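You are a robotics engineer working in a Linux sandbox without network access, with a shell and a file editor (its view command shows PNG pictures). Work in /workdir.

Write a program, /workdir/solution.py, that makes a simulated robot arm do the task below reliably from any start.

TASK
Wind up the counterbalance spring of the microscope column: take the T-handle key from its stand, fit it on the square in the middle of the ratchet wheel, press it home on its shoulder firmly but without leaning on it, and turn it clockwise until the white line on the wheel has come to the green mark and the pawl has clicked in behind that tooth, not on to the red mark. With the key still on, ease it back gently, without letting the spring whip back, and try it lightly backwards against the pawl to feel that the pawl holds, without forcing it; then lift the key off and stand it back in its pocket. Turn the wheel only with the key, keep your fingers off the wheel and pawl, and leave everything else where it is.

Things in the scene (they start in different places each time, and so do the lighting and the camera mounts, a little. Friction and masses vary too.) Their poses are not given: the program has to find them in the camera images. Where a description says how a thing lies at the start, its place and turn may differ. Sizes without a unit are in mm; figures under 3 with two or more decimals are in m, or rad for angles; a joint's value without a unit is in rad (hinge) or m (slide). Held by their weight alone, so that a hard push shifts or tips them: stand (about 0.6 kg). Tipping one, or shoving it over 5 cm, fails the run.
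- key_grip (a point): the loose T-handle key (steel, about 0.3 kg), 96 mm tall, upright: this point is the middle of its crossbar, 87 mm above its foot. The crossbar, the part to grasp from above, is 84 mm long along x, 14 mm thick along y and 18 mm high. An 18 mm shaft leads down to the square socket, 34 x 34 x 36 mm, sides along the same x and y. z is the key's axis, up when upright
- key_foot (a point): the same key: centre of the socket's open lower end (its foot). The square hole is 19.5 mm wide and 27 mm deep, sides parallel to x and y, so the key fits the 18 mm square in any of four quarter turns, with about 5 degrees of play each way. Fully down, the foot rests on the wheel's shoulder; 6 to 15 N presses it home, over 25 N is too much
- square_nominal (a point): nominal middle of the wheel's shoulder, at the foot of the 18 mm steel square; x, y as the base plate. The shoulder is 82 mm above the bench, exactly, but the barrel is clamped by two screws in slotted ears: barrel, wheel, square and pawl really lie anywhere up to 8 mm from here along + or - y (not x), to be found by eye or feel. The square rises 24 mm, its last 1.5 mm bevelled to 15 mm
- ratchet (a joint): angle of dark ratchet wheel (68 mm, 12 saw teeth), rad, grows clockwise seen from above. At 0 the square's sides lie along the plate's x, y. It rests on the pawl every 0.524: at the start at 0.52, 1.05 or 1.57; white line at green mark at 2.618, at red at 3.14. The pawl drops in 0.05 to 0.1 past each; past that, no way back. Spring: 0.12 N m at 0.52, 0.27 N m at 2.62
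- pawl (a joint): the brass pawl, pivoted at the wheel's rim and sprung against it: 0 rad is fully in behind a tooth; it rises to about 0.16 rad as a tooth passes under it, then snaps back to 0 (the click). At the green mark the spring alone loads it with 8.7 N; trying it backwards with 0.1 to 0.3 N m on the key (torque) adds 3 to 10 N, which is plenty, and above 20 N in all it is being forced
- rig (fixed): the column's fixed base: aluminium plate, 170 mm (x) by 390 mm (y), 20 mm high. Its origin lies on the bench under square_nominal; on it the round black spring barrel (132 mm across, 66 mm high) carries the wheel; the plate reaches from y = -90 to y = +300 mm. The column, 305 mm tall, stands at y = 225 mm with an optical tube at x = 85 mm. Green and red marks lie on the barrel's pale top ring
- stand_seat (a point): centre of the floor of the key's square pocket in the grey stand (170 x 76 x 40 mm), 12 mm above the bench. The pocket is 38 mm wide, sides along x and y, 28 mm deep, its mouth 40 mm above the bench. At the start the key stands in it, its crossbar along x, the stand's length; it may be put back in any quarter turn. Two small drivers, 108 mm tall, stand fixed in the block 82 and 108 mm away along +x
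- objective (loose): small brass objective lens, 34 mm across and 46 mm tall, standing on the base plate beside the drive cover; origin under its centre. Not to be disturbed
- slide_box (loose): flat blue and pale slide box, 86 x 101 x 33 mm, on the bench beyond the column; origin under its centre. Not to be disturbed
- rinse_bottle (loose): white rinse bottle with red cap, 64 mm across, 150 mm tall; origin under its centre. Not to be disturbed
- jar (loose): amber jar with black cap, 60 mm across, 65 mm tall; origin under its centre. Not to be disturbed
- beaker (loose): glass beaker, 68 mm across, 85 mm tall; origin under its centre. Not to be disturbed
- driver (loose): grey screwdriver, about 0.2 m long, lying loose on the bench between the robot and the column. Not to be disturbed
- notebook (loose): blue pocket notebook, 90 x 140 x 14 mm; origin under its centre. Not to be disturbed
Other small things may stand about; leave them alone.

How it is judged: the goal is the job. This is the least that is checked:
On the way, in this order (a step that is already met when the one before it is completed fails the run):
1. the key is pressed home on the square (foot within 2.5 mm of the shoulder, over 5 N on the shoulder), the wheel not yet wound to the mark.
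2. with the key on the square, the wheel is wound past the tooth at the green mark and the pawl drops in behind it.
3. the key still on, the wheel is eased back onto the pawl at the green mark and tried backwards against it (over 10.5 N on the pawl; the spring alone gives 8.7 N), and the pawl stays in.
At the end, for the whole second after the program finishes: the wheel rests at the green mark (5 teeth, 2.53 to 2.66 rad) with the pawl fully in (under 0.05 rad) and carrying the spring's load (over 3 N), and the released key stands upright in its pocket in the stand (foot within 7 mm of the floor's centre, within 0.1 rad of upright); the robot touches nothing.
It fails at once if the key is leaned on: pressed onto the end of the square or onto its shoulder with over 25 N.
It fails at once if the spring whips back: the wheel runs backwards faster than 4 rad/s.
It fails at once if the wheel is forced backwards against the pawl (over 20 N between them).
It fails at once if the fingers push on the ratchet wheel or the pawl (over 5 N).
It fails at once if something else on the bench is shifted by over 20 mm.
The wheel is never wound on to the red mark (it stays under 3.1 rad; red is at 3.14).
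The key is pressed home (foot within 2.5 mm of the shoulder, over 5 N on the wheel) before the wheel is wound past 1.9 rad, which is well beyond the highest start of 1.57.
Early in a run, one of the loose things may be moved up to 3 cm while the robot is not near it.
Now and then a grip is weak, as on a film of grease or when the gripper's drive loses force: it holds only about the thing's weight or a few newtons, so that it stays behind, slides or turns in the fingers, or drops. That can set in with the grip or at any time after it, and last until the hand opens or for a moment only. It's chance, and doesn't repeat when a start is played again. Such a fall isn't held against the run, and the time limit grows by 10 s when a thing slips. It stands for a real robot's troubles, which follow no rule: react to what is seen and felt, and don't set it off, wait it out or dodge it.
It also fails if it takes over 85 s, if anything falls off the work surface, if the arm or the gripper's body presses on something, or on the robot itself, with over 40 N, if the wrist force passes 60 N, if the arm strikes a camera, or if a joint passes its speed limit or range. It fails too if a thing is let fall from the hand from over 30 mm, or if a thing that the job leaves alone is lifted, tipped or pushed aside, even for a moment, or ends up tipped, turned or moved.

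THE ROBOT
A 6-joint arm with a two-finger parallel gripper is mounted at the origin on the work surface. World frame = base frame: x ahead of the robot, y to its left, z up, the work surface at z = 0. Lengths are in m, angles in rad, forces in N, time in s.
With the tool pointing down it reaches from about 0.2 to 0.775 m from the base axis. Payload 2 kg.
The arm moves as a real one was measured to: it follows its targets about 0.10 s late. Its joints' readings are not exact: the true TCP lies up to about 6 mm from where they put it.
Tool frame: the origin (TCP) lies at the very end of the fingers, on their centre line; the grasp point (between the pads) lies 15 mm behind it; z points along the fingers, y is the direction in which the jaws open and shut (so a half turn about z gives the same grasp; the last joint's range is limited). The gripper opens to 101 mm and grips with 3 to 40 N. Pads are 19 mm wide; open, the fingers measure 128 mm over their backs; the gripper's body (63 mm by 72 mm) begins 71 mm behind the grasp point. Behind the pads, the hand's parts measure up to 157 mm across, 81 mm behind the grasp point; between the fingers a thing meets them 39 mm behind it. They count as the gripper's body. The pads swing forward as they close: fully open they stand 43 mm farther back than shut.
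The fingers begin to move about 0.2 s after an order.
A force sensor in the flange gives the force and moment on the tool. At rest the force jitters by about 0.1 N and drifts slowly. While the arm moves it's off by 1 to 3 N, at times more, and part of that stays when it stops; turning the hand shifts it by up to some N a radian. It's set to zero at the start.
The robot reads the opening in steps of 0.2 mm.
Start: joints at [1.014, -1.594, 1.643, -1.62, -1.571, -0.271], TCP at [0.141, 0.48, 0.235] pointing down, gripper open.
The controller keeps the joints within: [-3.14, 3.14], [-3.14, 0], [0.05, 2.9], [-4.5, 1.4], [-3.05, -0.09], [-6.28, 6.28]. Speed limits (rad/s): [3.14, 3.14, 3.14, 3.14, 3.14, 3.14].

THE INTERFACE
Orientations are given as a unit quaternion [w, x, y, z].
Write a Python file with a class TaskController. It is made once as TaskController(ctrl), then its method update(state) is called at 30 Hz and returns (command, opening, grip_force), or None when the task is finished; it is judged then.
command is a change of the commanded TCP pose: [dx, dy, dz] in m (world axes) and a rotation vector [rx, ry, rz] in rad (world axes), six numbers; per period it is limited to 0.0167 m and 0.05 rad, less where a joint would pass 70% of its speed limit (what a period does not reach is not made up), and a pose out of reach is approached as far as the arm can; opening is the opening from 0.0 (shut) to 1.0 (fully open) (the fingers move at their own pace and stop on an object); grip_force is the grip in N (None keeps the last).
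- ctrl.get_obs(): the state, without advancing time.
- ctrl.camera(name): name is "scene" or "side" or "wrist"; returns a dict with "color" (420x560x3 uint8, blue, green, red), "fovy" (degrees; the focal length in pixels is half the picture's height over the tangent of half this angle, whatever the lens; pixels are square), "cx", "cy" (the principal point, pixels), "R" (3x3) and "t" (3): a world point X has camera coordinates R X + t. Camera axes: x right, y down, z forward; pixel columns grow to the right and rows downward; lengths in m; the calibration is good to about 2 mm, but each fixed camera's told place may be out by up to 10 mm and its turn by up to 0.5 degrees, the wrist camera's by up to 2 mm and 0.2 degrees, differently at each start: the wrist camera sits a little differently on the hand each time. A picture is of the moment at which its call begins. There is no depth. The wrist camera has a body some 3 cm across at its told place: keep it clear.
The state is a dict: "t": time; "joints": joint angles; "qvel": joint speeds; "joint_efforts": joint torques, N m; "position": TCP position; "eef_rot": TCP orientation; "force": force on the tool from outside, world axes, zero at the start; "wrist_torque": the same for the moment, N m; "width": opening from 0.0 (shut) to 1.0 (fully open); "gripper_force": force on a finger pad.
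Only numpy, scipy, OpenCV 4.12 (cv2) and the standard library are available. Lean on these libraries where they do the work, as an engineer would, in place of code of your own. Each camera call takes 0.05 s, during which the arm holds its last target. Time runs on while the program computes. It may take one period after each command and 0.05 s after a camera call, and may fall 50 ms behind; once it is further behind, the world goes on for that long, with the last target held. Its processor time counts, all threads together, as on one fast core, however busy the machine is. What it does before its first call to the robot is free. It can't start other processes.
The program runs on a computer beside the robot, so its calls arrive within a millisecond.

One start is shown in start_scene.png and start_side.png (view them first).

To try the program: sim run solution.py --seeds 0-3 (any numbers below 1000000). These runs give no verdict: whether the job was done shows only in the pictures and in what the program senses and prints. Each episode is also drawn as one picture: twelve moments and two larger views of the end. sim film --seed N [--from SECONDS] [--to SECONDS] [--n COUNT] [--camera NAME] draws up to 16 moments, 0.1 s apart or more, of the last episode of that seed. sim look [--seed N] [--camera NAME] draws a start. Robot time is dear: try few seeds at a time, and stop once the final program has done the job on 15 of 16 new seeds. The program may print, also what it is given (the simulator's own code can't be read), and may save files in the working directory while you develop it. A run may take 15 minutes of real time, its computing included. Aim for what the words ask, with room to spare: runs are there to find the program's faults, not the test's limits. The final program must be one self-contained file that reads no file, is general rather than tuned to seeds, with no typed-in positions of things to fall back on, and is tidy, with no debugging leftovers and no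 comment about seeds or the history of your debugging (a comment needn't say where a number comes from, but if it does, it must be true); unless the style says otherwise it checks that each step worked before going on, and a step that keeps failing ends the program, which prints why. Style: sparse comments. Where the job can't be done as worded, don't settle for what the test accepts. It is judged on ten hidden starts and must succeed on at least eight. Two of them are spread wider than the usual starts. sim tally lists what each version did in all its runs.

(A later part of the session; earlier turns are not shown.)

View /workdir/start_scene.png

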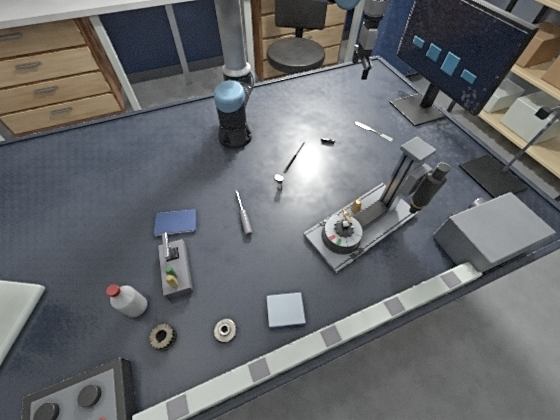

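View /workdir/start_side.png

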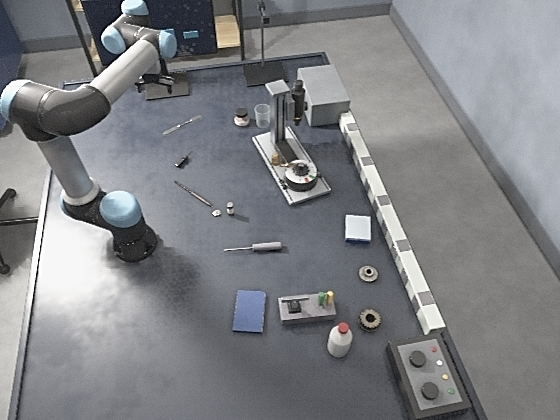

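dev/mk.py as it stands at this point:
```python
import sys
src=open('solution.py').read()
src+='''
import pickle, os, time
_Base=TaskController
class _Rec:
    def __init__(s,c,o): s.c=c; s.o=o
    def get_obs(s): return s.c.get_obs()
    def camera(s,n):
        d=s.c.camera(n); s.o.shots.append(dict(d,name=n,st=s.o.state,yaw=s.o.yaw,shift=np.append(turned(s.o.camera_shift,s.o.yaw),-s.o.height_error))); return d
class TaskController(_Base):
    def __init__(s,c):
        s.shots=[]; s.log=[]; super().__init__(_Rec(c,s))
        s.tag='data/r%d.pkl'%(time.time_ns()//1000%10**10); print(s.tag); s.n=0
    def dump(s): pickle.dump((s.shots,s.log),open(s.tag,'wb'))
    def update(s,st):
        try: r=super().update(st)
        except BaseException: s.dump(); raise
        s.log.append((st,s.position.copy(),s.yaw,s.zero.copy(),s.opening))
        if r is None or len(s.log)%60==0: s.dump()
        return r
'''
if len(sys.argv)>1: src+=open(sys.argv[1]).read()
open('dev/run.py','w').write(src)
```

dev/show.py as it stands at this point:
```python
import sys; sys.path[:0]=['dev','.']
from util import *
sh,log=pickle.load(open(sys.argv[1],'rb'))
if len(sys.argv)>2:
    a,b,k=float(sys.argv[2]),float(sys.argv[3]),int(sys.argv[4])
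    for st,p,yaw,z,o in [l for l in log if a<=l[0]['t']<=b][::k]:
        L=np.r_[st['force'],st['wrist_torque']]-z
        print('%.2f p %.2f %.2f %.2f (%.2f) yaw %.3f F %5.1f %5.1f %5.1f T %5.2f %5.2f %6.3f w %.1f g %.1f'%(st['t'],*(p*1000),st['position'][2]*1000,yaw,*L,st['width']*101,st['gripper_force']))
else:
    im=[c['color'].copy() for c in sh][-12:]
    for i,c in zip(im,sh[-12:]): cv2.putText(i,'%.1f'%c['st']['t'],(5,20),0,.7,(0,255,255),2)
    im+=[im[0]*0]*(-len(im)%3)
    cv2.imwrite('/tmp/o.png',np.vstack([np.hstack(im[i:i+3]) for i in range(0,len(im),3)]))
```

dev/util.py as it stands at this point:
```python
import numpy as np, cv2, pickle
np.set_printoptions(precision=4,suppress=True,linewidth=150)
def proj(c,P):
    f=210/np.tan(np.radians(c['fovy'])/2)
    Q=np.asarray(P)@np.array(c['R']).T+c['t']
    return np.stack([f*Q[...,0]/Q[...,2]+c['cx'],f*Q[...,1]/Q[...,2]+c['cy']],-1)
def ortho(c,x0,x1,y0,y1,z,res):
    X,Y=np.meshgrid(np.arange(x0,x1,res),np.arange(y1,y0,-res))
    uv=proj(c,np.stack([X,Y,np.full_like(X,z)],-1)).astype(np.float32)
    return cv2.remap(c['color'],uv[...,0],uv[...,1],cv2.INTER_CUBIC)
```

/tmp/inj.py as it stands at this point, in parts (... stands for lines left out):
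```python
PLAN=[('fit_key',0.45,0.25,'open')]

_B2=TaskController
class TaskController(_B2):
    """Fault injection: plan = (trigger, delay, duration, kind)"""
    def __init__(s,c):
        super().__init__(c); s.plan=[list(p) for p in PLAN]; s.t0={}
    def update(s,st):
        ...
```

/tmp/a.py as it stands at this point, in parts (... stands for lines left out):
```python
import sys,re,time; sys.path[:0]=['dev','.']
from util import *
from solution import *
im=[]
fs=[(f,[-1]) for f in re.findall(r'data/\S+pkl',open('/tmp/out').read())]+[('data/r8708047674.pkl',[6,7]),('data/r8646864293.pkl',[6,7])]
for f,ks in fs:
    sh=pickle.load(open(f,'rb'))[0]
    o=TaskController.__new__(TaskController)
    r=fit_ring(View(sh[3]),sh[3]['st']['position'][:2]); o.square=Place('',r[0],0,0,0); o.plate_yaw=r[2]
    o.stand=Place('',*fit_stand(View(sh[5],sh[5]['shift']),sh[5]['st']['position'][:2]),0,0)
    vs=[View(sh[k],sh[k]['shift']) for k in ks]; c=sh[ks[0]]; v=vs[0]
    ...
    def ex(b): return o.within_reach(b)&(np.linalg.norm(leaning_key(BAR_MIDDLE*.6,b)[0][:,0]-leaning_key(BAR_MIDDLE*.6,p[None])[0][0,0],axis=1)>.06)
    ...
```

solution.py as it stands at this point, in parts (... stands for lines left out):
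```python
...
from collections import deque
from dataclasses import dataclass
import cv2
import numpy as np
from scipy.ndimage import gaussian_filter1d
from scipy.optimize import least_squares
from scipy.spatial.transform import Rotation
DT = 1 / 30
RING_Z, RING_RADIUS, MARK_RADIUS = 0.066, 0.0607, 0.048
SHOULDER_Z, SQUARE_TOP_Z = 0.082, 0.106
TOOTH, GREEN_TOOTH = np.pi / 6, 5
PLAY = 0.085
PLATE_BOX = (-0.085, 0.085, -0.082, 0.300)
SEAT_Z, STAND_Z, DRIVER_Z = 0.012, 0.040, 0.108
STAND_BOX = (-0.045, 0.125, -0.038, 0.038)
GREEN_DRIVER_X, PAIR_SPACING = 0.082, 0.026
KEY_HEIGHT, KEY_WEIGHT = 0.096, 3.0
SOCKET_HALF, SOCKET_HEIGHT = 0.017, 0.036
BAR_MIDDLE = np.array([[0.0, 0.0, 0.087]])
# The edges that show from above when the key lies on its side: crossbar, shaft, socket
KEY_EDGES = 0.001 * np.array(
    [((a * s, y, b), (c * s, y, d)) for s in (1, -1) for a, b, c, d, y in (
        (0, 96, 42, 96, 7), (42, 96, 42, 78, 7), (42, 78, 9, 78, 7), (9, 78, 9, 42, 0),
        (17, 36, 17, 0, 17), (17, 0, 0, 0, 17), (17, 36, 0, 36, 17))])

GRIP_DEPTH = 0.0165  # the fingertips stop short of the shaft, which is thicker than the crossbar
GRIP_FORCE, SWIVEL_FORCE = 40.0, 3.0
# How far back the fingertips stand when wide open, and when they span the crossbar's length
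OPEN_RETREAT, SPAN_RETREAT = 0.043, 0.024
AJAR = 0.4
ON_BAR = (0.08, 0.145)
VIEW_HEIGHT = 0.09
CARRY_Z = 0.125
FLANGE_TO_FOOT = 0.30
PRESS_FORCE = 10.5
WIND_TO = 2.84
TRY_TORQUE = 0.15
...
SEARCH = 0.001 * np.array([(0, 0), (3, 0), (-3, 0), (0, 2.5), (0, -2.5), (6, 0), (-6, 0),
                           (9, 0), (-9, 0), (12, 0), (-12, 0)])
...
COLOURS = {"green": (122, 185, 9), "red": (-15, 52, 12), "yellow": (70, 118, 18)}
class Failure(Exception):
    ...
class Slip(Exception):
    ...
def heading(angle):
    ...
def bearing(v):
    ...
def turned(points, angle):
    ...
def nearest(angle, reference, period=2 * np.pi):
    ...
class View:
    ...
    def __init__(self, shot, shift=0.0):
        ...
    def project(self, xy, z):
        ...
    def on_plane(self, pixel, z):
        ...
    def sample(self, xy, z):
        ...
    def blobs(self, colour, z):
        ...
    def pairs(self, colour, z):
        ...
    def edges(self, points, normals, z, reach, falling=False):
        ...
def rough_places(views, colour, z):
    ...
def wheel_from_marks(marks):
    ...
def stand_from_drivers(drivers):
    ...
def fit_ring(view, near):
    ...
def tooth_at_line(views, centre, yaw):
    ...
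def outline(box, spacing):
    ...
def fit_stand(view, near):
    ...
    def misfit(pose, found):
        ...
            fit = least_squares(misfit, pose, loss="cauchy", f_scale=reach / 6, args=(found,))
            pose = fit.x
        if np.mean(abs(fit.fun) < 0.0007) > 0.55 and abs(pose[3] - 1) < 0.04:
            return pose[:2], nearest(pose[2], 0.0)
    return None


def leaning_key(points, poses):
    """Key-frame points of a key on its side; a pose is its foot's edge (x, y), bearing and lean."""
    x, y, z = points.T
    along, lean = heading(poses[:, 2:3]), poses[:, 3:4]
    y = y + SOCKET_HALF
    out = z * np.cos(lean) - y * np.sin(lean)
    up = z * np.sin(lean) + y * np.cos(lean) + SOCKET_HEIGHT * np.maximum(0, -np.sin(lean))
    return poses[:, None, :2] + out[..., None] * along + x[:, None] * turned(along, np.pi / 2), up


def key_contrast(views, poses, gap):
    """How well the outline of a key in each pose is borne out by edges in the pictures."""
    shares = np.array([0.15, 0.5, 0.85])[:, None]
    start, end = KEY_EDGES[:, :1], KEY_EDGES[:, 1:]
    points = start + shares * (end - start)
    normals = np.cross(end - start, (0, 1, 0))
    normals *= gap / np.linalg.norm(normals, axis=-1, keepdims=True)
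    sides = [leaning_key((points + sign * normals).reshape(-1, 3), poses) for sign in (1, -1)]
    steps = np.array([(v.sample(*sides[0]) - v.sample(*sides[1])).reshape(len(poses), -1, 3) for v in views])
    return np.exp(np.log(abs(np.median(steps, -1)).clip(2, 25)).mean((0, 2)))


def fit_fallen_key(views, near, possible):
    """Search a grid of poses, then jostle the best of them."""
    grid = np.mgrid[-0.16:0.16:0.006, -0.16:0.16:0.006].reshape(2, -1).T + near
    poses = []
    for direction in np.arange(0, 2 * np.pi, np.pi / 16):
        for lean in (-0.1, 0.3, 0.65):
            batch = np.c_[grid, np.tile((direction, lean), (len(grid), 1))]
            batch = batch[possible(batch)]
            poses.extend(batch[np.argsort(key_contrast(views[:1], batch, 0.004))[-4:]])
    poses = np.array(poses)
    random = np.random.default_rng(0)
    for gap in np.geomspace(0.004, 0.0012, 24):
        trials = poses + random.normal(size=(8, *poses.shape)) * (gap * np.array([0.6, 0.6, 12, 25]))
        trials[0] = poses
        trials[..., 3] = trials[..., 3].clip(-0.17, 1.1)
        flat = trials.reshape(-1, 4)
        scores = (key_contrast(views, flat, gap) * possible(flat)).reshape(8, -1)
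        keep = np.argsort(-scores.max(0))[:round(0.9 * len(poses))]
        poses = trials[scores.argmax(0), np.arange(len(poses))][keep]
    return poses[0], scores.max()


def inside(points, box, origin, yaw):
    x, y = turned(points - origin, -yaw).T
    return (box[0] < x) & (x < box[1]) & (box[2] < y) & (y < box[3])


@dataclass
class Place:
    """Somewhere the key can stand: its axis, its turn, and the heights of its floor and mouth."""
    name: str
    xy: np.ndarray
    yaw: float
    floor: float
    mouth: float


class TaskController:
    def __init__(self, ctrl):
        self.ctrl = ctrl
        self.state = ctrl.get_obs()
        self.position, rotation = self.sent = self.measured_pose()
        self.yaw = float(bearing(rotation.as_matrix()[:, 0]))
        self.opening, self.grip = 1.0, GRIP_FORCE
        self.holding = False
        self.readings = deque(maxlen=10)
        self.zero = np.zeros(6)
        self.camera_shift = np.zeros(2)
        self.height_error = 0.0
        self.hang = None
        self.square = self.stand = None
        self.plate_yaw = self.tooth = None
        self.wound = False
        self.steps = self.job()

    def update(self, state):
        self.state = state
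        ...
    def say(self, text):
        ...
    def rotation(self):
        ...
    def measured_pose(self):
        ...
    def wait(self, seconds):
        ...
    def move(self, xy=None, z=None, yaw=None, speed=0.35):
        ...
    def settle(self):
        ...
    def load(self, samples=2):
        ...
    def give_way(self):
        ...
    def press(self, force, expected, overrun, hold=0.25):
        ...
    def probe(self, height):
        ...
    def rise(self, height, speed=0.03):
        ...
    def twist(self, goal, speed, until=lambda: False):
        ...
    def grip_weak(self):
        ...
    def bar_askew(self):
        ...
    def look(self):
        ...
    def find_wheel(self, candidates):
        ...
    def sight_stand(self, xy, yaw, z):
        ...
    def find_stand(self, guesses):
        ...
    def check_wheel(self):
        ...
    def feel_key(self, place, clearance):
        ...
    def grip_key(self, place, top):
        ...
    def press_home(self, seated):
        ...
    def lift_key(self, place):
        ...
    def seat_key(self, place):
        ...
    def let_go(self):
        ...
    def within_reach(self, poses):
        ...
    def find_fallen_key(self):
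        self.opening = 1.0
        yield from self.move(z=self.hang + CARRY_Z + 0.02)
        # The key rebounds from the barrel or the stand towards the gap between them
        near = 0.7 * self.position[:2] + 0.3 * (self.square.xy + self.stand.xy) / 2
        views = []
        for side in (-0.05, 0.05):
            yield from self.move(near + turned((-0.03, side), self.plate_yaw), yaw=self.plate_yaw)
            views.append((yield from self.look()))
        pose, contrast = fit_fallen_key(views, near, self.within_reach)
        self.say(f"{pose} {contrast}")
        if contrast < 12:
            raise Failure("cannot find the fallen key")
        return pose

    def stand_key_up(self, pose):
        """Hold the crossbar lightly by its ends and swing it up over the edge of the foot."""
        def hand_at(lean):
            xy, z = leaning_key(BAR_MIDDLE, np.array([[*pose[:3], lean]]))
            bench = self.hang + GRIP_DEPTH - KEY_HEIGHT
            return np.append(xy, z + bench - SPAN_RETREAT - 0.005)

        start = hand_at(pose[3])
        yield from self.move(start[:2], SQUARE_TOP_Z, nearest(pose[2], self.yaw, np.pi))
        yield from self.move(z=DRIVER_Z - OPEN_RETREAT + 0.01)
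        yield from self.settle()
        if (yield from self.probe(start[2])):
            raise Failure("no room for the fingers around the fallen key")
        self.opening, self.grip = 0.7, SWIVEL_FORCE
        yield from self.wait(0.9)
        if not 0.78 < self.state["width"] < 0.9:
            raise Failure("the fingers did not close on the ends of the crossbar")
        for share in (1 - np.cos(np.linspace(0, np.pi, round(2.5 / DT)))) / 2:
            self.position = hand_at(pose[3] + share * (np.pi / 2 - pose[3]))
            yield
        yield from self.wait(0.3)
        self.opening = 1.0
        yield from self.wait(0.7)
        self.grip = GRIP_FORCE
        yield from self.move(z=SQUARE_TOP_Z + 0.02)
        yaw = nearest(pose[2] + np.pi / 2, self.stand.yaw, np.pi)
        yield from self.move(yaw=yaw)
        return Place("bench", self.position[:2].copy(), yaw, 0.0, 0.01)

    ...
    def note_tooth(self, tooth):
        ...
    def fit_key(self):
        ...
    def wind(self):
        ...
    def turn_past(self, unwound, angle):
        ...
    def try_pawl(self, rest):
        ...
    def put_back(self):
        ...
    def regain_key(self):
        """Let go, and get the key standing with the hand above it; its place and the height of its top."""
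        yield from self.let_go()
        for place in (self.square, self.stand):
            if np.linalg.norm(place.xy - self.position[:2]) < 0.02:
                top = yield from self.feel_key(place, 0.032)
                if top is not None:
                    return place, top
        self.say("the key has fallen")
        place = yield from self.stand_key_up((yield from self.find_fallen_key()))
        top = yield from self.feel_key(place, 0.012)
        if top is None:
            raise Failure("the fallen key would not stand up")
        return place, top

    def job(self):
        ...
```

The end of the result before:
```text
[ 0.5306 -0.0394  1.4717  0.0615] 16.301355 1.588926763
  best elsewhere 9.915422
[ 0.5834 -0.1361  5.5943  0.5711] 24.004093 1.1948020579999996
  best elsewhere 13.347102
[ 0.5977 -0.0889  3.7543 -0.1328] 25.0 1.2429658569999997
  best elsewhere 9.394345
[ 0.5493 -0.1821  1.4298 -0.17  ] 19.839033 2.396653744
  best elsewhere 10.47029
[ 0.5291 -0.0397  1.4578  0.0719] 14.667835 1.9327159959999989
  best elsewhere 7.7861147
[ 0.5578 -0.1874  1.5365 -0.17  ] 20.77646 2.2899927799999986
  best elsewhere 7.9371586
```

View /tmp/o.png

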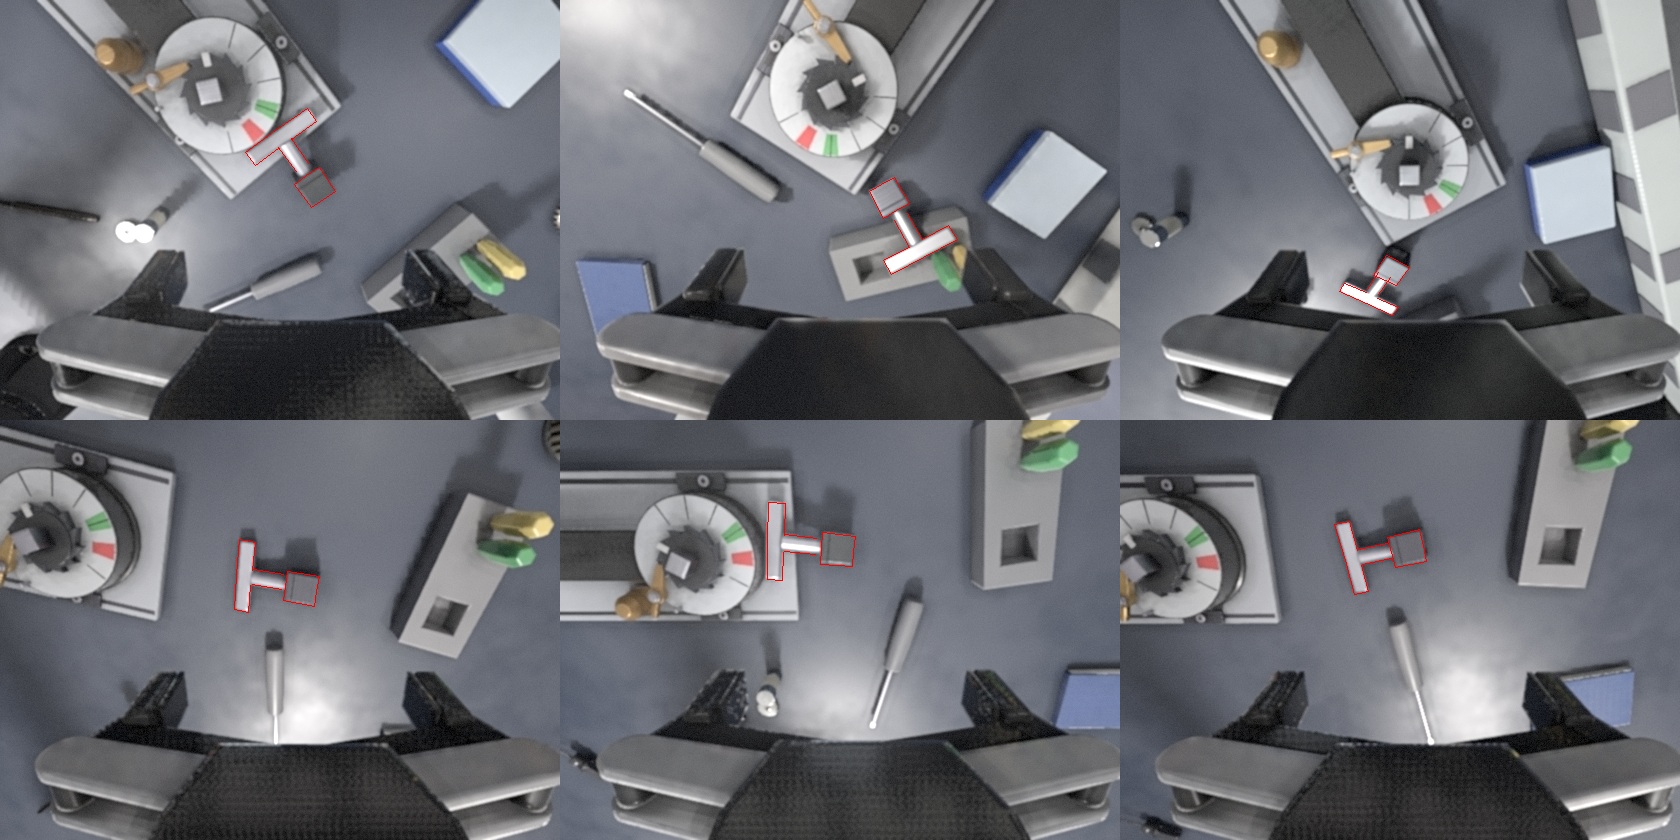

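```bash
cd /workdir; . dev/fn.sh; sed -i 's/if contrast < 12:/if contrast < 11:/' solution.py
mkinj "[('fit_key',0.45,0.25,'open')]"; sim run dev/run.py --seeds 20
mkinj "[('fit_key',0.1,99,'weak'),('put_back',0.3,0.25,'open')]"; sim run dev/run.py --seeds 24
cat > /tmp/extra.py <<'E'

_B3=TaskController
class TaskController(_B3):
    def grip_key(s,place,top):
        if not hasattr(s,'once'):
            s.once=1; place=Place(place.name,place.xy+0.004*heading(s.yaw),place.yaw,place.floor,place.mouth)
        yield from super().grip_key(place,top)
E
(echo "PLAN=[('try_pawl',1.0,99,'weak')]"; cat dev/inject.py /tmp/extra.py) > /tmp/inj.py; python3 dev/mk.py /tmp/inj.py; sim run dev/run.py --seeds 25
```

```text
seed 20: ran (78.0 s, 2.53 s of it while the program computed)
  peaks (forces smoothed over 0.04 s; joint_speed as a share of its limit): {'wrist_N': 9.48, 'joint_speed': 0.58}
  printed:
    data/r8812865933.pkl
      6.5 s  wheel at [0.5255 0.1224], resting on tooth 1
      9.6 s  stand at [ 0.5382 -0.2222]
    inject ['fit_key', 0.45, 0.25, 'open'] at 16.849999999999998
     17.4 s  the key has left the fingers; taking it again
     18.5 s  the key has fallen
     21.5 s  [ 0.53230982 -0.03659116  1.48025264  0.15771079] 14.5217866897583
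     48.1 s  the key missed the square
     49.1 s  the key missed the square
     50.1 s  the key missed the square
     53.7 s  key pressed home with 9.9 N
     64.5 s  the pawl holds against 0.18 N m
     76.7 s  done: the white line is at the green mark and the key is in its pocket
seed 20 drawn, picture: /workdir/pics/film_28_20.png
1 run
seed 24: ran (58.17 s, 2.07 s of it while the program computed)
  peaks (forces smoothed over 0.04 s; joint_speed as a share of its limit): {'wrist_N': 10.7, 'joint_speed': 0.64}
  printed:
    data/r8890324654.pkl
      6.5 s  wheel at [0.4863 0.0661], resting on tooth 1
      9.6 s  stand at [ 0.578  -0.2487]
     14.8 s  the grip is weak; taking it again
    inject ['fit_key', 0.1, 99, 'weak'] at 24.200000000000003
     29.5 s  the key has shifted in the fingers; taking it again
     48.5 s  the pawl holds against 0.20 N m
    inject ['put_back', 0.3, 0.25, 'open'] at 50.333299999999994
     50.9 s  the key has left the fingers; taking it again
     52.0 s  the key has fallen
     54.8 s  [ 0.51436391 -0.03930399  0.98554451  0.45521536] 9.754192352294922
     54.8 s  giving up: cannot find the fallen key
seed 24 drawn, picture: /workdir/pics/film_29_24.png
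1 run
seed 25: ran (56.98 s, 0.07 s of it while the program computed)
  peaks (forces smoothed over 0.04 s; joint_speed as a share of its limit): {'wrist_N': 8.47, 'joint_speed': 0.47}
  printed:
    data/r8941432305.pkl
      6.9 s  wheel at [ 0.6403 -0.0182], resting on tooth 3
      9.9 s  stand at [ 0.5782 -0.3357]
     20.7 s  the key missed the square
     24.3 s  key pressed home with 9.5 N
    inject ['try_pawl', 1.0, 99, 'weak'] at 30.4417
     31.5 s  the grip is too weak to try the pawl; taking it again
     44.0 s  the pawl holds against 0.19 N m
     55.6 s  done: the white line is at the green mark and the key is in its pocket
seed 25 drawn, picture: /workdir/pics/film_30_25.png
1 run
```

```bash
cd /workdir; python3 dev/show.py data/r8890324654.pkl 13.6 15.2 2; python3 dev/show.py data/r8890324654.pkl; python3 dev/show.py data/r8812865933.pkl 38 52 6
```

View /tmp/o.png

```text
13.60 p 577.97 -248.70 95.55 (95.55) yaw -0.279 F   0.1  -0.1   0.0 T -0.00 -0.00  0.004 w 40.3 g 0.0
13.67 p 577.97 -248.70 95.55 (95.55) yaw -0.279 F   0.3  -0.3  -0.1 T  0.00  0.00  0.008 w 40.3 g 0.0
13.73 p 577.97 -248.70 95.55 (95.55) yaw -0.279 F   0.5   0.1  -0.0 T -0.00 -0.00  0.006 w 40.3 g 0.0
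13.80 p 577.97 -248.70 95.55 (95.54) yaw -0.279 F   0.2  -0.0  -0.0 T -0.00  0.00  0.001 w 40.3 g 0.0
13.87 p 577.97 -248.70 95.55 (95.55) yaw -0.279 F   0.7  -0.0  -0.2 T -0.01  0.00  0.003 w 33.3 g 0.0
13.93 p 577.97 -248.70 95.55 (95.55) yaw -0.279 F   0.1  -0.2  -0.1 T  0.00 -0.01  0.008 w 24.8 g 0.0
14.00 p 577.97 -248.70 95.55 (95.54) yaw -0.279 F  -0.2   0.1  -0.0 T  0.01  0.00 -0.005 w 16.3 g 0.0
14.07 p 577.97 -248.70 95.55 (95.86) yaw -0.279 F  -1.2   0.8   4.0 T  0.29  0.53  0.007 w 12.3 g 35.7
14.13 p 577.97 -248.70 95.55 (95.85) yaw -0.279 F  -0.5   0.5   3.3 T  0.19  0.36  0.014 w 12.3 g 35.6
14.20 p 577.95 -248.70 95.49 (95.85) yaw -0.279 F  -1.0   0.7   6.7 T  0.18  0.35  0.011 w 12.3 g 35.6
14.27 p 577.94 -248.70 95.17 (95.72) yaw -0.279 F   0.5   0.6   2.9 T -0.00 -0.00 -0.009 w 13.4 g 12.1
14.33 p 577.94 -248.70 94.98 (95.55) yaw -0.279 F   0.5   0.9   3.0 T  0.01 -0.03 -0.027 w 13.6 g 9.5
14.40 p 577.94 -248.70 94.79 (95.29) yaw -0.279 F   0.7   1.2   3.7 T  0.01 -0.02 -0.027 w 13.6 g 9.2
14.47 p 577.94 -248.70 94.61 (95.06) yaw -0.279 F   0.5   0.6   3.9 T  0.01 -0.01 -0.034 w 13.6 g 9.2
14.53 p 577.94 -248.70 94.42 (94.88) yaw -0.279 F   0.1   0.5   3.4 T -0.00 -0.01 -0.023 w 13.6 g 9.2
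14.60 p 577.94 -248.70 94.24 (94.69) yaw -0.279 F   0.5   0.5   3.6 T -0.01 -0.01 -0.014 w 13.6 g 9.2
14.67 p 577.94 -248.70 94.04 (94.50) yaw -0.279 F   0.6   0.8   3.0 T -0.00 -0.02 -0.023 w 13.6 g 9.2
14.73 p 577.94 -248.70 93.86 (94.34) yaw -0.279 F  -0.1   0.8   4.5 T  0.01  0.05 -0.030 w 13.6 g 9.5
14.80 p 577.94 -248.70 93.72 (94.26) yaw -0.279 F   0.0   0.8   5.9 T  0.08  0.15 -0.034 w 13.6 g 9.5
14.87 p 577.94 -248.70 93.72 (94.21) yaw -0.279 F  -0.1   1.0   7.3 T  0.14  0.21 -0.023 w 13.6 g 9.5
14.93 p 577.94 -248.70 93.72 (94.19) yaw -0.279 F  -0.3   1.0   7.7 T  0.16  0.24 -0.032 w 13.8 g 9.3
15.00 p 577.94 -248.70 93.72 (94.19) yaw -0.279 F  -0.2   1.1   7.6 T  0.17  0.23 -0.030 w 13.8 g 9.2
15.07 p 577.94 -248.70 93.72 (94.09) yaw -0.279 F   0.5   0.8   2.8 T  0.02 -0.02 -0.030 w 16.9 g 0.0
15.13 p 577.94 -248.70 93.72 (93.79) yaw -0.279 F   1.1   0.8   2.7 T  0.02 -0.02 -0.026 w 25.2 g 0.0
15.20 p 577.94 -248.70 93.72 (93.72) yaw -0.279 F   1.1   0.5   2.8 T  0.00 -0.00 -0.022 w 33.7 g 0.0
38.02 p 530.77 -53.52 111.69 (111.69) yaw -0.091 F   4.5  -1.5  -0.9 T -0.02 -0.02  0.100 w 97.1 g 0.0
38.23 p 530.77 -53.52 111.69 (111.69) yaw -0.091 F   4.2  -1.1  -0.6 T -0.01 -0.03  0.097 w 76.5 g 0.0
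38.42 p 530.77 -53.52 111.69 (111.69) yaw -0.091 F   4.5  -1.1  -0.7 T -0.01 -0.03  0.100 w 44.3 g 0.0
38.62 p 530.77 -53.52 111.69 (111.69) yaw -0.091 F   4.2  -1.5  -0.5 T -0.02 -0.03  0.103 w 17.4 g 0.0
38.83 p 530.77 -53.52 111.69 (111.69) yaw -0.091 F   4.6  -1.0  -0.5 T -0.01 -0.04  0.105 w 0.0 g 0.0
39.02 p 530.77 -53.52 110.09 (111.41) yaw -0.091 F  -0.2  -0.1  -0.3 T  0.01 -0.01 -0.005 w -0.0 g 0.0
39.23 p 530.77 -53.52 107.69 (109.18) yaw -0.091 F  -0.2  -0.4   0.4 T -0.01 -0.00 -0.000 w -0.0 g 0.0
39.42 p 530.77 -53.52 105.29 (106.79) yaw -0.091 F   0.2  -0.9  -0.3 T -0.00 -0.01  0.002 w -0.0 g 0.0
39.62 p 530.77 -53.52 102.89 (104.38) yaw -0.091 F  -0.7  -0.2   0.8 T  0.00  0.02 -0.018 w -0.0 g 0.0
39.83 p 530.77 -53.52 101.32 (102.22) yaw -0.091 F   0.1   0.4   0.7 T -0.01  0.01 -0.004 w -0.0 g 0.0
40.02 p 530.77 -53.52 99.92 (100.79) yaw -0.091 F   0.1  -0.2   0.2 T -0.01 -0.01  0.006 w -0.0 g 0.0
40.23 p 530.77 -53.52 98.72 (99.43) yaw -0.091 F   0.4   0.3   4.8 T  0.02  0.17  0.019 w 0.0 g 2.4
40.42 p 530.71 -53.52 100.14 (99.42) yaw -0.091 F  -0.3   0.0   6.3 T  0.11  0.34  0.013 w 0.0 g 3.0
40.62 p 530.77 -53.52 101.39 (101.11) yaw -0.091 F   0.3  -0.2  -0.2 T  0.02 -0.01  0.011 w 7.2 g 0.0
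40.83 p 530.77 -53.52 101.38 (101.38) yaw -0.091 F   0.3   0.3  -0.1 T  0.01  0.00  0.018 w 32.6 g 0.0
41.02 p 530.77 -53.52 99.21 (101.07) yaw -0.091 F   0.3   0.3   0.0 T  0.00  0.01  0.008 w 40.3 g 0.0
41.23 p 530.77 -53.52 90.44 (96.34) yaw -0.091 F   0.3   0.3   0.4 T -0.00 -0.00  0.009 w 40.3 g 0.0
41.42 p 530.77 -53.52 83.67 (87.21) yaw -0.091 F   0.1  -0.1  -0.3 T  0.00 -0.00 -0.005 w 40.3 g 0.0
41.62 p 530.77 -53.52 82.89 (83.13) yaw -0.091 F   0.4   0.2  -0.1 T  0.00 -0.00  0.016 w 40.3 g 0.0
41.83 p 530.77 -53.52 82.89 (82.88) yaw -0.091 F   0.5  -0.1   0.0 T  0.01 -0.01  0.018 w 40.3 g 0.0
42.02 p 530.77 -53.52 82.89 (82.89) yaw -0.091 F  -0.2  -0.0  -0.0 T -0.00  0.01  0.003 w 40.3 g 0.0
42.23 p 530.77 -53.52 82.89 (82.89) yaw -0.091 F   0.1  -0.1  -0.2 T -0.01 -0.01 -0.007 w 37.3 g 0.0
42.42 p 530.77 -53.52 82.89 (83.01) yaw -0.091 F   0.2  -3.7   7.4 T -1.49  0.23  0.009 w 12.9 g 24.7
42.62 p 530.78 -53.55 82.73 (83.06) yaw -0.091 F   0.7  -0.6   4.8 T -0.25 -0.14 -0.005 w 12.3 g 35.3
42.88 p 530.78 -53.62 82.44 (82.96) yaw -0.091 F  -0.5   0.0   8.8 T -0.20  0.15 -0.010 w 12.3 g 35.9
43.08 p 530.72 -53.67 82.37 (82.92) yaw -0.091 F  -0.6  -0.5  10.2 T -0.16  0.24 -0.004 w 12.3 g 36.1
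43.27 p 530.66 -53.70 86.35 (83.27) yaw -0.091 F  -0.6   0.4   0.7 T -0.04  0.02 -0.017 w 12.3 g 34.8
43.48 p 530.66 -53.70 93.19 (88.40) yaw -0.091 F  -0.1  -0.0  -0.0 T -0.00 -0.03 -0.010 w 12.3 g 34.8
43.67 p 530.66 -53.70 101.71 (93.78) yaw -0.091 F   0.0  -0.4  -0.3 T  0.01 -0.01  0.000 w 12.3 g 34.8
43.88 p 530.66 -53.70 150.69 (116.14) yaw -0.091 F  -0.2   0.5  -1.3 T  0.00 -0.01 -0.019 w 12.3 g 34.8
44.08 p 530.66 -53.70 199.66 (172.57) yaw -0.091 F   0.2  -0.2   2.4 T  0.02 -0.02 -0.006 w 12.3 g 34.8
44.27 p 530.66 -53.70 208.19 (204.96) yaw -0.091 F   0.0  -0.3   0.9 T  0.00 -0.01  0.006 w 12.3 g 34.8
44.48 p 530.50 -48.48 208.19 (207.94) yaw -0.057 F  -0.5  -1.1   0.4 T -0.09 -0.01 -0.007 w 12.3 g 34.8
44.67 p 529.62 -18.29 208.19 (207.91) yaw 0.137 F   0.4  -0.4   1.0 T -0.19 -0.00 -0.017 w 12.3 g 34.8
44.88 p 528.39 23.77 208.19 (207.95) yaw 0.406 F  -1.7  -0.3   0.5 T -0.01  0.01 -0.047 w 12.3 g 34.8
45.08 p 527.15 66.02 208.19 (207.97) yaw 0.677 F  -3.3   1.2   1.1 T  0.01  0.01 -0.049 w 12.3 g 34.8
45.27 p 526.00 105.29 208.19 (207.98) yaw 0.929 F  -2.9   2.6   0.2 T  0.07  0.02 -0.071 w 12.3 g 34.8
45.48 p 525.52 121.73 208.19 (207.97) yaw 1.035 F  -2.8   3.8   0.6 T  0.22  0.04 -0.091 w 12.3 g 34.8
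45.67 p 525.50 122.36 208.19 (207.95) yaw 1.039 F  -3.0   1.4   0.1 T  0.06  0.02 -0.092 w 12.3 g 34.8
45.88 p 525.50 122.36 208.19 (207.94) yaw 1.039 F  -3.0   2.0   0.4 T  0.01  0.02 -0.083 w 12.3 g 34.8
46.08 p 525.50 122.36 208.19 (207.96) yaw 1.039 F   0.0   0.1   0.0 T  0.00  0.00 -0.003 w 12.3 g 34.8
46.27 p 525.50 122.36 206.59 (207.68) yaw 1.039 F  -0.2   0.6   0.1 T -0.01  0.01  0.008 w 12.3 g 34.8
46.48 p 525.50 122.36 204.19 (205.45) yaw 1.039 F  -0.5   0.1   0.4 T -0.01 -0.00 -0.014 w 12.3 g 34.8
46.67 p 525.50 122.36 201.79 (203.05) yaw 1.039 F  -1.1   0.5   0.5 T -0.01 -0.00 -0.005 w 12.3 g 34.8
46.88 p 525.50 122.36 199.39 (200.65) yaw 1.039 F  -1.1   0.4   0.5 T -0.01  0.01  0.002 w 12.3 g 34.8
47.08 p 525.50 122.36 196.99 (198.25) yaw 1.039 F  -0.8   0.2   0.6 T -0.01  0.00 -0.005 w 12.3 g 34.8
47.27 p 525.50 122.36 194.59 (195.85) yaw 1.039 F  -0.1  -0.1   1.0 T -0.00  0.00  0.001 w 12.3 g 34.8
47.48 p 525.50 122.36 192.19 (193.45) yaw 1.039 F  -0.4  -0.1   1.2 T -0.02 -0.01 -0.012 w 12.3 g 34.8
47.67 p 525.50 122.36 189.79 (191.06) yaw 1.039 F  -0.7   0.7   1.5 T -0.02 -0.00 -0.009 w 12.3 g 34.8
47.88 p 525.50 122.36 187.74 (188.73) yaw 1.039 F   0.2   0.2   5.3 T -0.02  0.06  0.009 w 12.3 g 35.6
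48.08 p 525.36 122.36 188.00 (188.44) yaw 1.039 F  -0.9  -0.3  10.2 T -0.04  0.41 -0.004 w 12.3 g 36.1
48.27 p 525.34 122.50 192.09 (189.49) yaw 1.039 F  -0.8  -0.2  -0.4 T -0.02  0.04 -0.011 w 12.3 g 34.8
48.48 p 527.02 124.95 191.69 (191.86) yaw 1.039 F  -1.1   0.7   0.0 T  0.03 -0.01  0.001 w 12.3 g 34.8
48.67 p 527.02 124.95 189.29 (190.53) yaw 1.039 F  -0.9   0.2   0.0 T  0.00  0.02 -0.007 w 12.3 g 34.8
48.88 p 527.01 124.95 187.69 (188.62) yaw 1.039 F  -1.3   0.9  10.4 T  0.12  0.29 -0.015 w 12.3 g 36.2
49.08 p 526.89 124.95 188.08 (188.58) yaw 1.039 F  -1.2   0.3  10.3 T -0.01  0.22 -0.020 w 12.3 g 36.2
49.27 p 526.21 123.77 192.13 (190.28) yaw 1.039 F  -0.8   0.9  -0.5 T  0.02  0.03 -0.003 w 12.3 g 34.9
49.48 p 523.98 119.78 191.33 (191.86) yaw 1.039 F  -0.7   0.1   0.4 T -0.07  0.05  0.003 w 12.3 g 34.9
49.67 p 523.98 119.78 188.93 (190.21) yaw 1.039 F   0.3   1.0   0.3 T -0.00 -0.00  0.021 w 12.3 g 34.9
49.88 p 523.97 119.78 187.69 (188.32) yaw 1.039 F  -0.8   1.1   9.1 T -0.07  0.30  0.018 w 12.3 g 36.0
50.08 p 523.79 119.78 188.93 (188.29) yaw 1.039 F  -1.0   0.7   8.8 T -0.09  0.31  0.018 w 12.3 g 36.0
50.27 p 523.55 121.70 191.93 (190.82) yaw 1.039 F   0.2   0.6   0.4 T -0.02 -0.00  0.014 w 12.3 g 34.8
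50.48 p 523.35 123.63 190.73 (191.63) yaw 1.039 F  -0.8   0.9  -0.1 T  0.06  0.01 -0.007 w 12.3 g 34.8
50.67 p 523.35 123.63 188.33 (189.59) yaw 1.039 F  -0.0   0.7   0.4 T  0.01 -0.00 -0.012 w 12.3 g 34.8
50.88 p 523.35 123.63 185.93 (187.20) yaw 1.039 F  -0.8  -0.5   1.4 T -0.06  0.08 -0.004 w 12.3 g 35.0
51.08 p 523.35 123.60 183.53 (184.79) yaw 1.039 F  -0.8  -0.3   0.8 T -0.16  0.09 -0.006 w 12.3 g 34.9
51.27 p 523.35 123.56 181.13 (182.40) yaw 1.039 F  -0.3  -0.3   1.6 T -0.17  0.07  0.001 w 12.3 g 34.9
51.48 p 523.35 123.52 178.73 (179.99) yaw 1.039 F   0.3   0.3   0.9 T -0.13  0.08  0.009 w 12.3 g 34.9
51.67 p 523.35 123.50 176.33 (177.59) yaw 1.039 F  -0.9  -0.0   0.6 T -0.14  0.07 -0.002 w 12.3 g 34.9
51.88 p 523.35 123.48 173.93 (175.20) yaw 1.039 F  -0.5  -0.0   0.9 T -0.11  0.06  0.003 w 12.3 g 34.9
```

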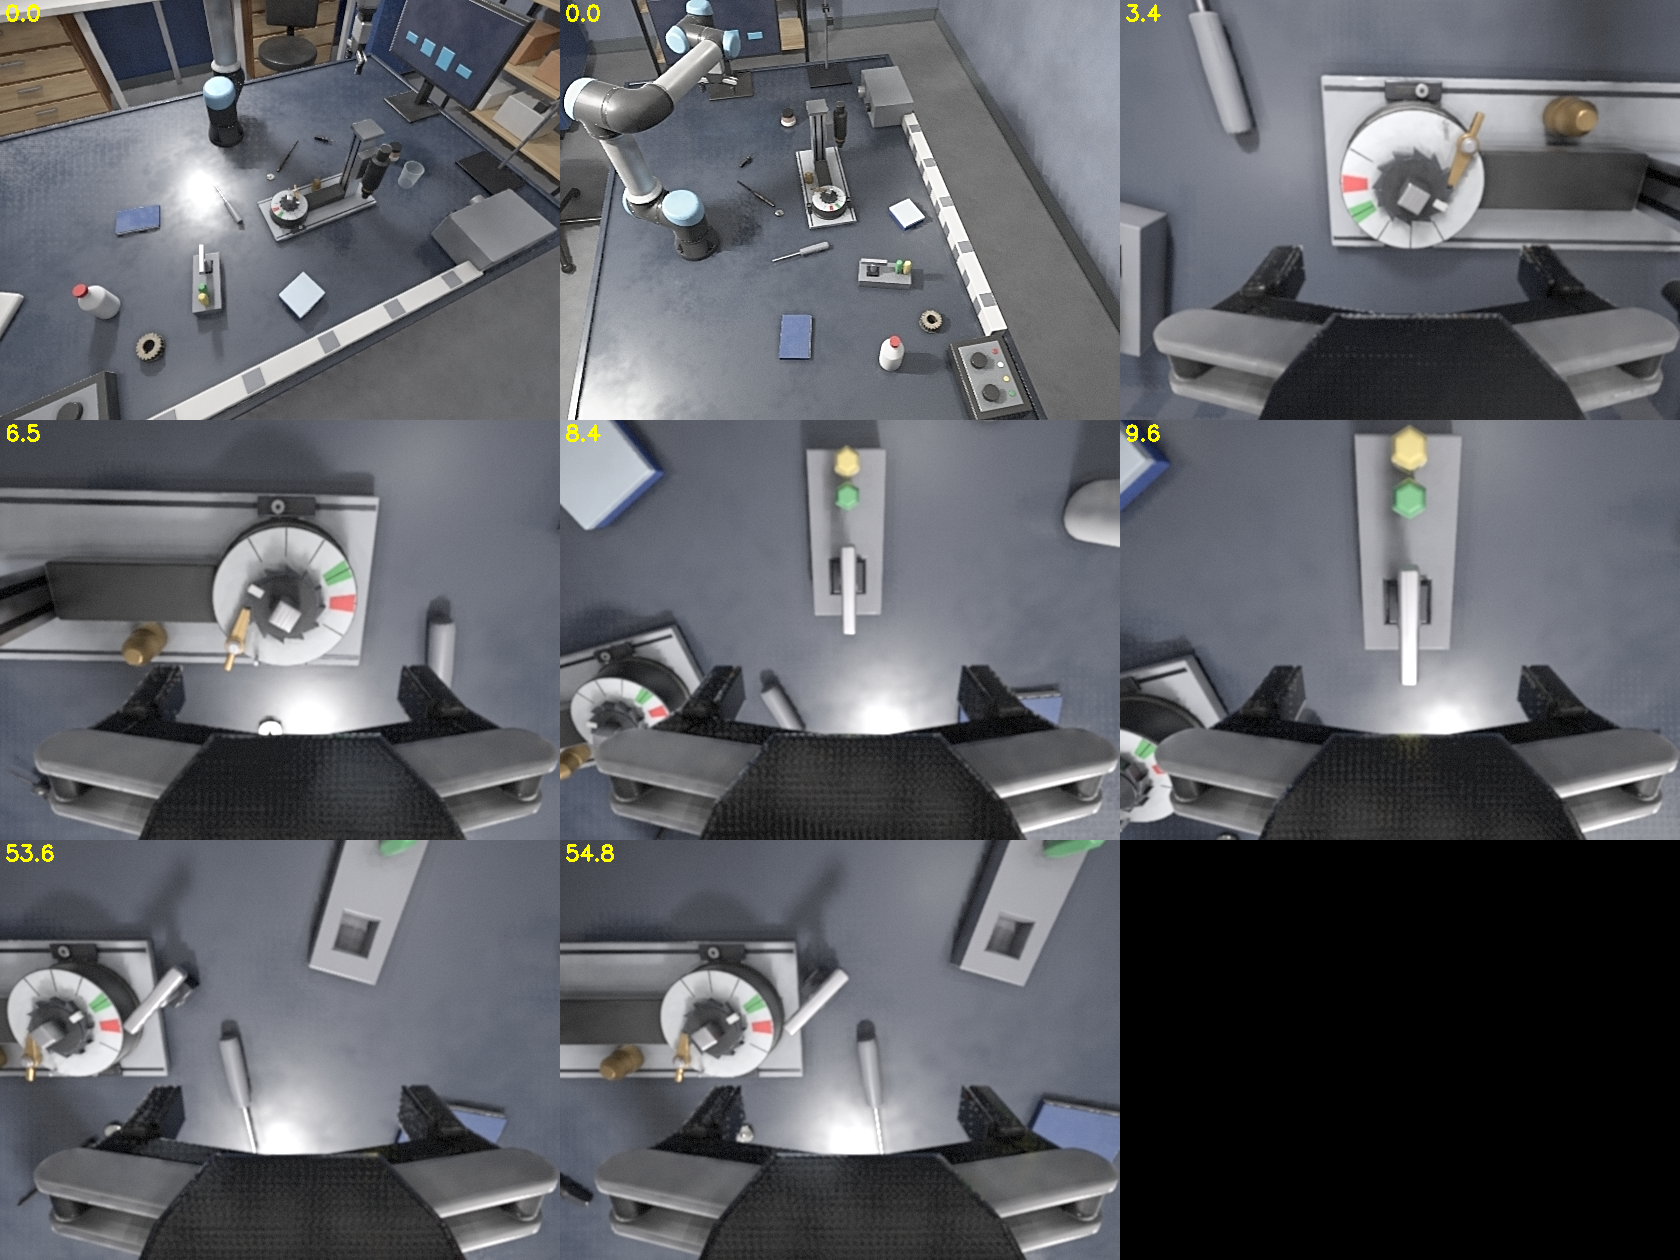

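```bash
cd /workdir; python3 - <<'E'
s=open('solution.py').read()
a=s.index('# The edges that show');b=s.index('GRIP_DEPTH =')
s=s[:a]+'''# Edges that show from above, in the key's frame; the key axis that points up; the leans to try
ON_SIDE = (0.001 * np.array([((a * s, y, b), (c * s, y, d)) for s in (1, -1) for a, b, c, d, y in (
    (0, 96, 42, 96, 7), (42, 96, 42, 78, 7), (42, 78, 9, 78, 7), (9, 78, 9, 42, 0),
    (17, 36, 17, 0, 17), (17, 0, 0, 0, 17), (17, 36, 0, 36, 17))]), (0, 1, 0), (-0.17, 0.3, 0.75))
ON_FOOT = (0.001 * np.array([((a * s, b, 96), (c * s, d, 96)) for s in (1, -1) for a, b, c, d in (
    (0, 6, 41, 6), (41, 6, 41, -6), (41, -6, 0, -6))]), (0, 0, 1), (np.pi / 2,))

'''+s[b:]
s=s.replace('def key_contrast(views, poses, gap):','def key_contrast(views, model, poses, gap):')
s=s.replace('''    shares = np.array([0.15, 0.5, 0.85])[:, None]
    start, end = KEY_EDGES[:, :1], KEY_EDGES[:, 1:]''','''    edges, up, _ = model
    shares = np.array([0.15, 0.5, 0.85])[:, None]
    start, end = edges[:, :1], edges[:, 1:]''').replace('np.cross(end - start, (0, 1, 0))','np.cross(end - start, up)')
s=s.replace('def fit_fallen_key(views, near, possible):\n    """Search a grid of poses, then jostle the best of them."""\n','def fit_fallen_key(views, model, near, possible):\n    """Search a grid of poses, then jostle the best of them; the contrast and pose found."""\n    leans = model[2]\n')
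s=s.replace('for lean in (-0.1, 0.3, 0.65):','for lean in leans:').replace('key_contrast(views[:1], batch','key_contrast(views[:1], model, batch').replace('key_contrast(views, flat','key_contrast(views, model, flat')
s=s.replace('.clip(-0.17, 1.1)','.clip(min(leans), max(leans))').replace('return poses[0], scores.max()','return scores.max(), poses[0]')
s=s.replace('''        pose, contrast = fit_fallen_key(views, near, self.within_reach)
        self.say(f"{pose} {contrast}")
        if contrast < 11:
            raise Failure("cannot find the fallen key")
''','''        contrast, pose = max((fit_fallen_key(views, model, near, self.within_reach)
                              for model in (ON_SIDE, ON_FOOT)), key=lambda fit: fit[0])
        if contrast < 11:
            raise Failure("cannot find the fallen key")
''')
s=s.replace('''        yield from self.move(z=SQUARE_TOP_Z + 0.02)
        yaw = nearest(pose[2] + np.pi / 2, self.stand.yaw, np.pi)
        yield from self.move(yaw=yaw)
        return Place("bench", self.position[:2].copy(), yaw, 0.0, 0.01)
''','''        yield from self.move(z=SQUARE_TOP_Z + 0.02)
''')
s=s.replace('''        place = yield from self.stand_key_up((yield from self.find_fallen_key()))
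''','''        pose = yield from self.find_fallen_key()
        if pose[3] < 1.5:
            yield from self.stand_key_up(pose)
        place = Place("bench", pose[:2] - SOCKET_HALF * heading(pose[2]),
                      nearest(pose[2] + np.pi / 2, self.stand.yaw, np.pi), 0.0, 0.01)
        yield from self.move(place.xy, yaw=place.yaw)
''')
s=s.replace('"""Key-frame points of a key on its side; a pose','"""Where points of a fallen key lie; a pose')
open('solution.py','w').write(s)
E
cat > /tmp/a.py <<'E'
import sys,re,time; sys.path[:0]=['dev','.']
from util import *
from solution import *
im=[]
fs=[('data/r8708047674.pkl',[6,7]),('data/r8646864293.pkl',[6,7]),('data/r8890324654.pkl',[6,7])]
for f,ks in fs:
    sh=pickle.load(open(f,'rb'))[0]
    o=TaskController.__new__(TaskController)
    r=fit_ring(View(sh[3]),sh[3]['st']['position'][:2]); o.square=Place('',r[0],0,0,0); o.plate_yaw=r[2]
    o.stand=Place('',*fit_stand(View(sh[5],sh[5]['shift']),sh[5]['st']['position'][:2]),0,0)
    vs=[View(sh[k],sh[k]['shift']) for k in ks]; c=sh[ks[0]]; v=vs[0]
    I=c['color'].copy()
    for m,col in ((ON_SIDE,(0,0,255)),(ON_FOOT,(0,255,0))):
        t=time.process_time(); sc,p=fit_fallen_key(vs,m,np.mean([sh[k]['st']['position'][:2] for k in ks],0),o.within_reach); print(p,sc,time.process_time()-t)
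        uv=(v.project(*leaning_key(m[0].reshape(-1,3),p[None]))[0]).reshape(-1,2,2)
        cv2.polylines(I,list(np.round(uv).astype(np.int32)),False,col)
    im.append(I)
cv2.imwrite('/tmp/o.png',np.hstack(im))
E
python3 /tmp/a.py
```

View /tmp/o.png

```text
[ 0.5289 -0.04    1.4606  0.0577] 14.52557 2.047801585
[0.5809 0.0193 5.2666 1.5708] 16.449654 0.26923021700000005
[ 0.5573 -0.1875  1.5328 -0.17  ] 20.849129 2.264534339
[ 0.5733 -0.0077  3.9937  1.5708] 12.662672 0.2910188939999996
[ 0.5223 -0.0213  1.239   0.7468] 9.775911 2.030258540000001
[ 0.5318 -0.0329  0.7854  1.5708] 25.0 0.27235454000000026
```

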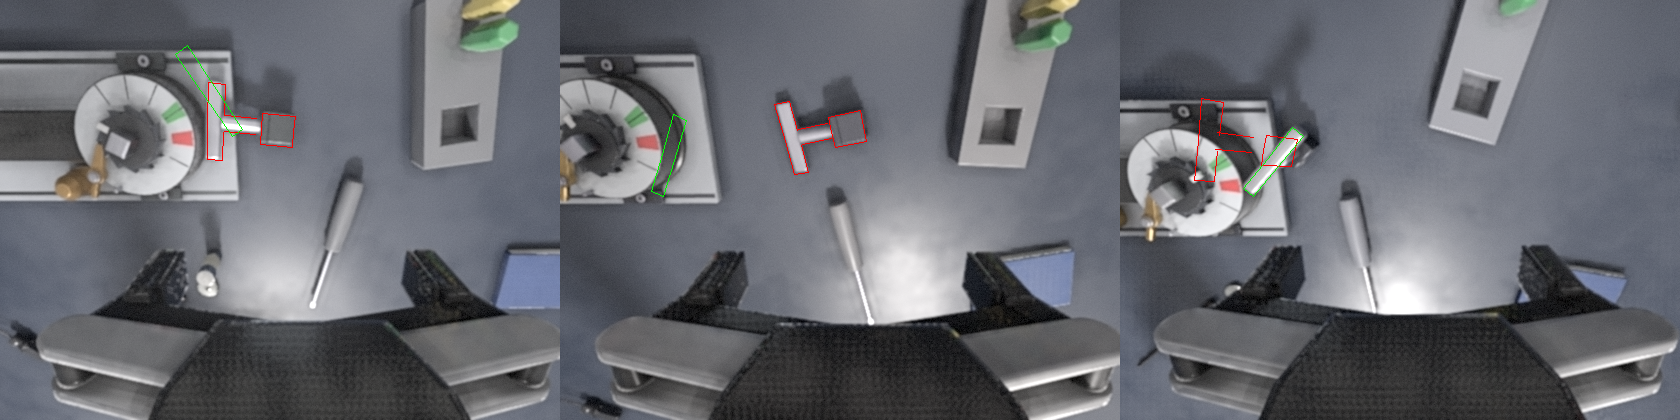

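```bash
cd /workdir; python3 - <<'E'
s=open('solution.py').read()
a=s.index('# Edges that show');b=s.index('GRIP_DEPTH =')
s=s[:a]+'\n'+s[b:]
s=s.replace('''def leaning_key(''','''@dataclass
class Posture:
    """A way for a fallen key to rest, with the edges it then shows from above (key frame)."""
    edges: np.ndarray
    up: tuple
    leans: tuple
    least_contrast: float


def mirrored(*edges_mm):
    edges = 0.001 * np.reshape(edges_mm, (-1, 2, 3))
    return np.concatenate([edges, edges * (-1, 1, 1)])


POSTURES = (
    Posture(mirrored((0, 7, 96, 42, 7, 96), (42, 7, 96, 42, 7, 78), (42, 7, 78, 9, 7, 78),
                     (9, 0, 78, 9, 0, 42), (0, 17, 36, 17, 17, 36), (17, 17, 36, 17, 17, 0),
                     (17, 17, 0, 0, 17, 0)), (0, 1, 0), (-0.17, 0.3, 0.75), 11),
    Posture(mirrored((0, 6, 96, 41, 6, 96), (41, 6, 96, 41, -6, 96), (41, -6, 96, 0, -6, 96)),
            (0, 0, 1), (np.pi / 2,), 17),
)


def leaning_key(''',1)
s=s.replace('    edges, up, _ = model\n','').replace('edges[:, :1], edges[:, 1:]','posture.edges[:, :1], posture.edges[:, 1:]').replace('start, up)','start, posture.up)')
s=s.replace('    leans = model[2]\n','').replace('for lean in leans','for lean in posture.leans').replace('min(leans), max(leans)','min(posture.leans), max(posture.leans)')
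s=s.replace('model in (ON_SIDE, ON_FOOT)','posture in POSTURES').replace(' model,',' posture,')
s=s.replace('return scores.max(), poses[0]','return scores.max() / posture.least_contrast, poses[0]').replace('the contrast and pose found','the confidence and pose found')
s=s.replace('contrast, pose = max((fit_fallen_key(views, posture, near, self.within_reach)\n                              for','confidence, pose = max((fit_fallen_key(views, posture, near, self.within_reach)\n                                for').replace('if contrast < 11','if confidence < 1')
open('solution.py','w').write(s)
E
cat > /tmp/a.py <<'E'
import sys,glob; sys.path[:0]=['dev','.']
from util import *
from solution import *
seen=set(); runs=[]
for f in sorted(glob.glob('data/r*.pkl')):
    sh=pickle.load(open(f,'rb'))[0]; k=tuple(np.round(sh[0]['t'],4))
    if k not in seen: seen.add(k); runs.append(sh)
print(len(runs))
for g in ((1,1,1),(.6,.6,.6),(1.35,1.35,1.35),(.88,1,1.12),(1.12,1,.88)):
    bad=[];cnt=np.zeros(4);err=[]
    for i,sh in enumerate(runs):
        V=lambda k,s=True,g=g:View(dict(sh[k],color=(sh[k]['color']*np.array(g)).clip(0,255).astype(np.uint8)),sh[k]['shift'] if k>3 else 0.)
        one=(1,1,1); P=lambda k:sh[k]['st']['position'][:2]
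        r0=fit_ring(V(3,g=one),P(3)); s0=fit_stand(V(5,g=one),P(5))
        vs=[V(0),V(1)]
        w=rough_places(vs,'red',RING_Z); s=rough_places(vs,'yellow',.088)
        for j,v in enumerate(vs):
            cnt[j]+=any(np.linalg.norm(wheel_from_marks(p)[0]-r0[0])<.04 for p in v.pairs('red',RING_Z))
            cnt[2+j]+=any(np.linalg.norm(stand_from_drivers(p)[0]-s0[0])<.05 for p in v.pairs('yellow',.088))
        if not w or np.linalg.norm(wheel_from_marks(w[0])[0]-r0[0])>.03: bad.append((i,'W'))
        if not s or np.linalg.norm(stand_from_drivers(s[0])[0]-s0[0])>.04: bad.append((i,'S'))
        r=[fit_ring(V(k),P(k)) for k in (2,3)]; t=[fit_stand(V(k),P(k)) for k in (4,5)]
        bad+=[(i,n) for n,x in zip(('r1','r2','s1','s2'),r+t) if x is None]
        if r[1] and t[1]: err.append((np.linalg.norm(r[1][0]-r0[0]),abs(r[1][2]-r0[2]),np.linalg.norm(t[1][0]-s0[0])))
    print(g,cnt,bad,np.max(err,0))
E
python3 /tmp/a.py
```

```text
23
(1, 1, 1) [23. 22. 23. 23.] [] [0. 0. 0.]
(0.6, 0.6, 0.6) [19.  8. 21. 12.] [(3, 'S'), (11, 'W'), (17, 'W')] [0.     0.0019 0.0001]
(1.35, 1.35, 1.35) [22. 22. 23. 23.] [] [0.0004 0.0143 0.0005]
(0.88, 1, 1.12) [15.  0. 23. 23.] [(3, 'W'), (5, 'W'), (6, 'W'), (7, 'W'), (11, 'W'), (12, 'W'), (17, 'W'), (18, 'W')] [0.     0.004  0.0001]
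(1.12, 1, 0.88) [16.  4. 16.  4.] [(0, 'S'), (0, 's1'), (0, 's2'), (1, 'S'), (1, 's1'), (1, 's2'), (3, 'S'), (7, 'W'), (7, 's1'), (7, 's2'), (8, 'S'), (8, 's1'), (8, 's2'), (9, 'S'), (9, 's1'), (9, 's2'), (11, 'W'), (11, 'S'), (11, 's1'), (11, 's2'), (12, 'W'), (12, 's1'), (12, 's2'), (14, 'W'), (14, 's1'), (14, 's2'), (15, 's1'), (15, 's2'), (17, 'W'), (19, 'S')] [0.     0.0032 0.0001]
```

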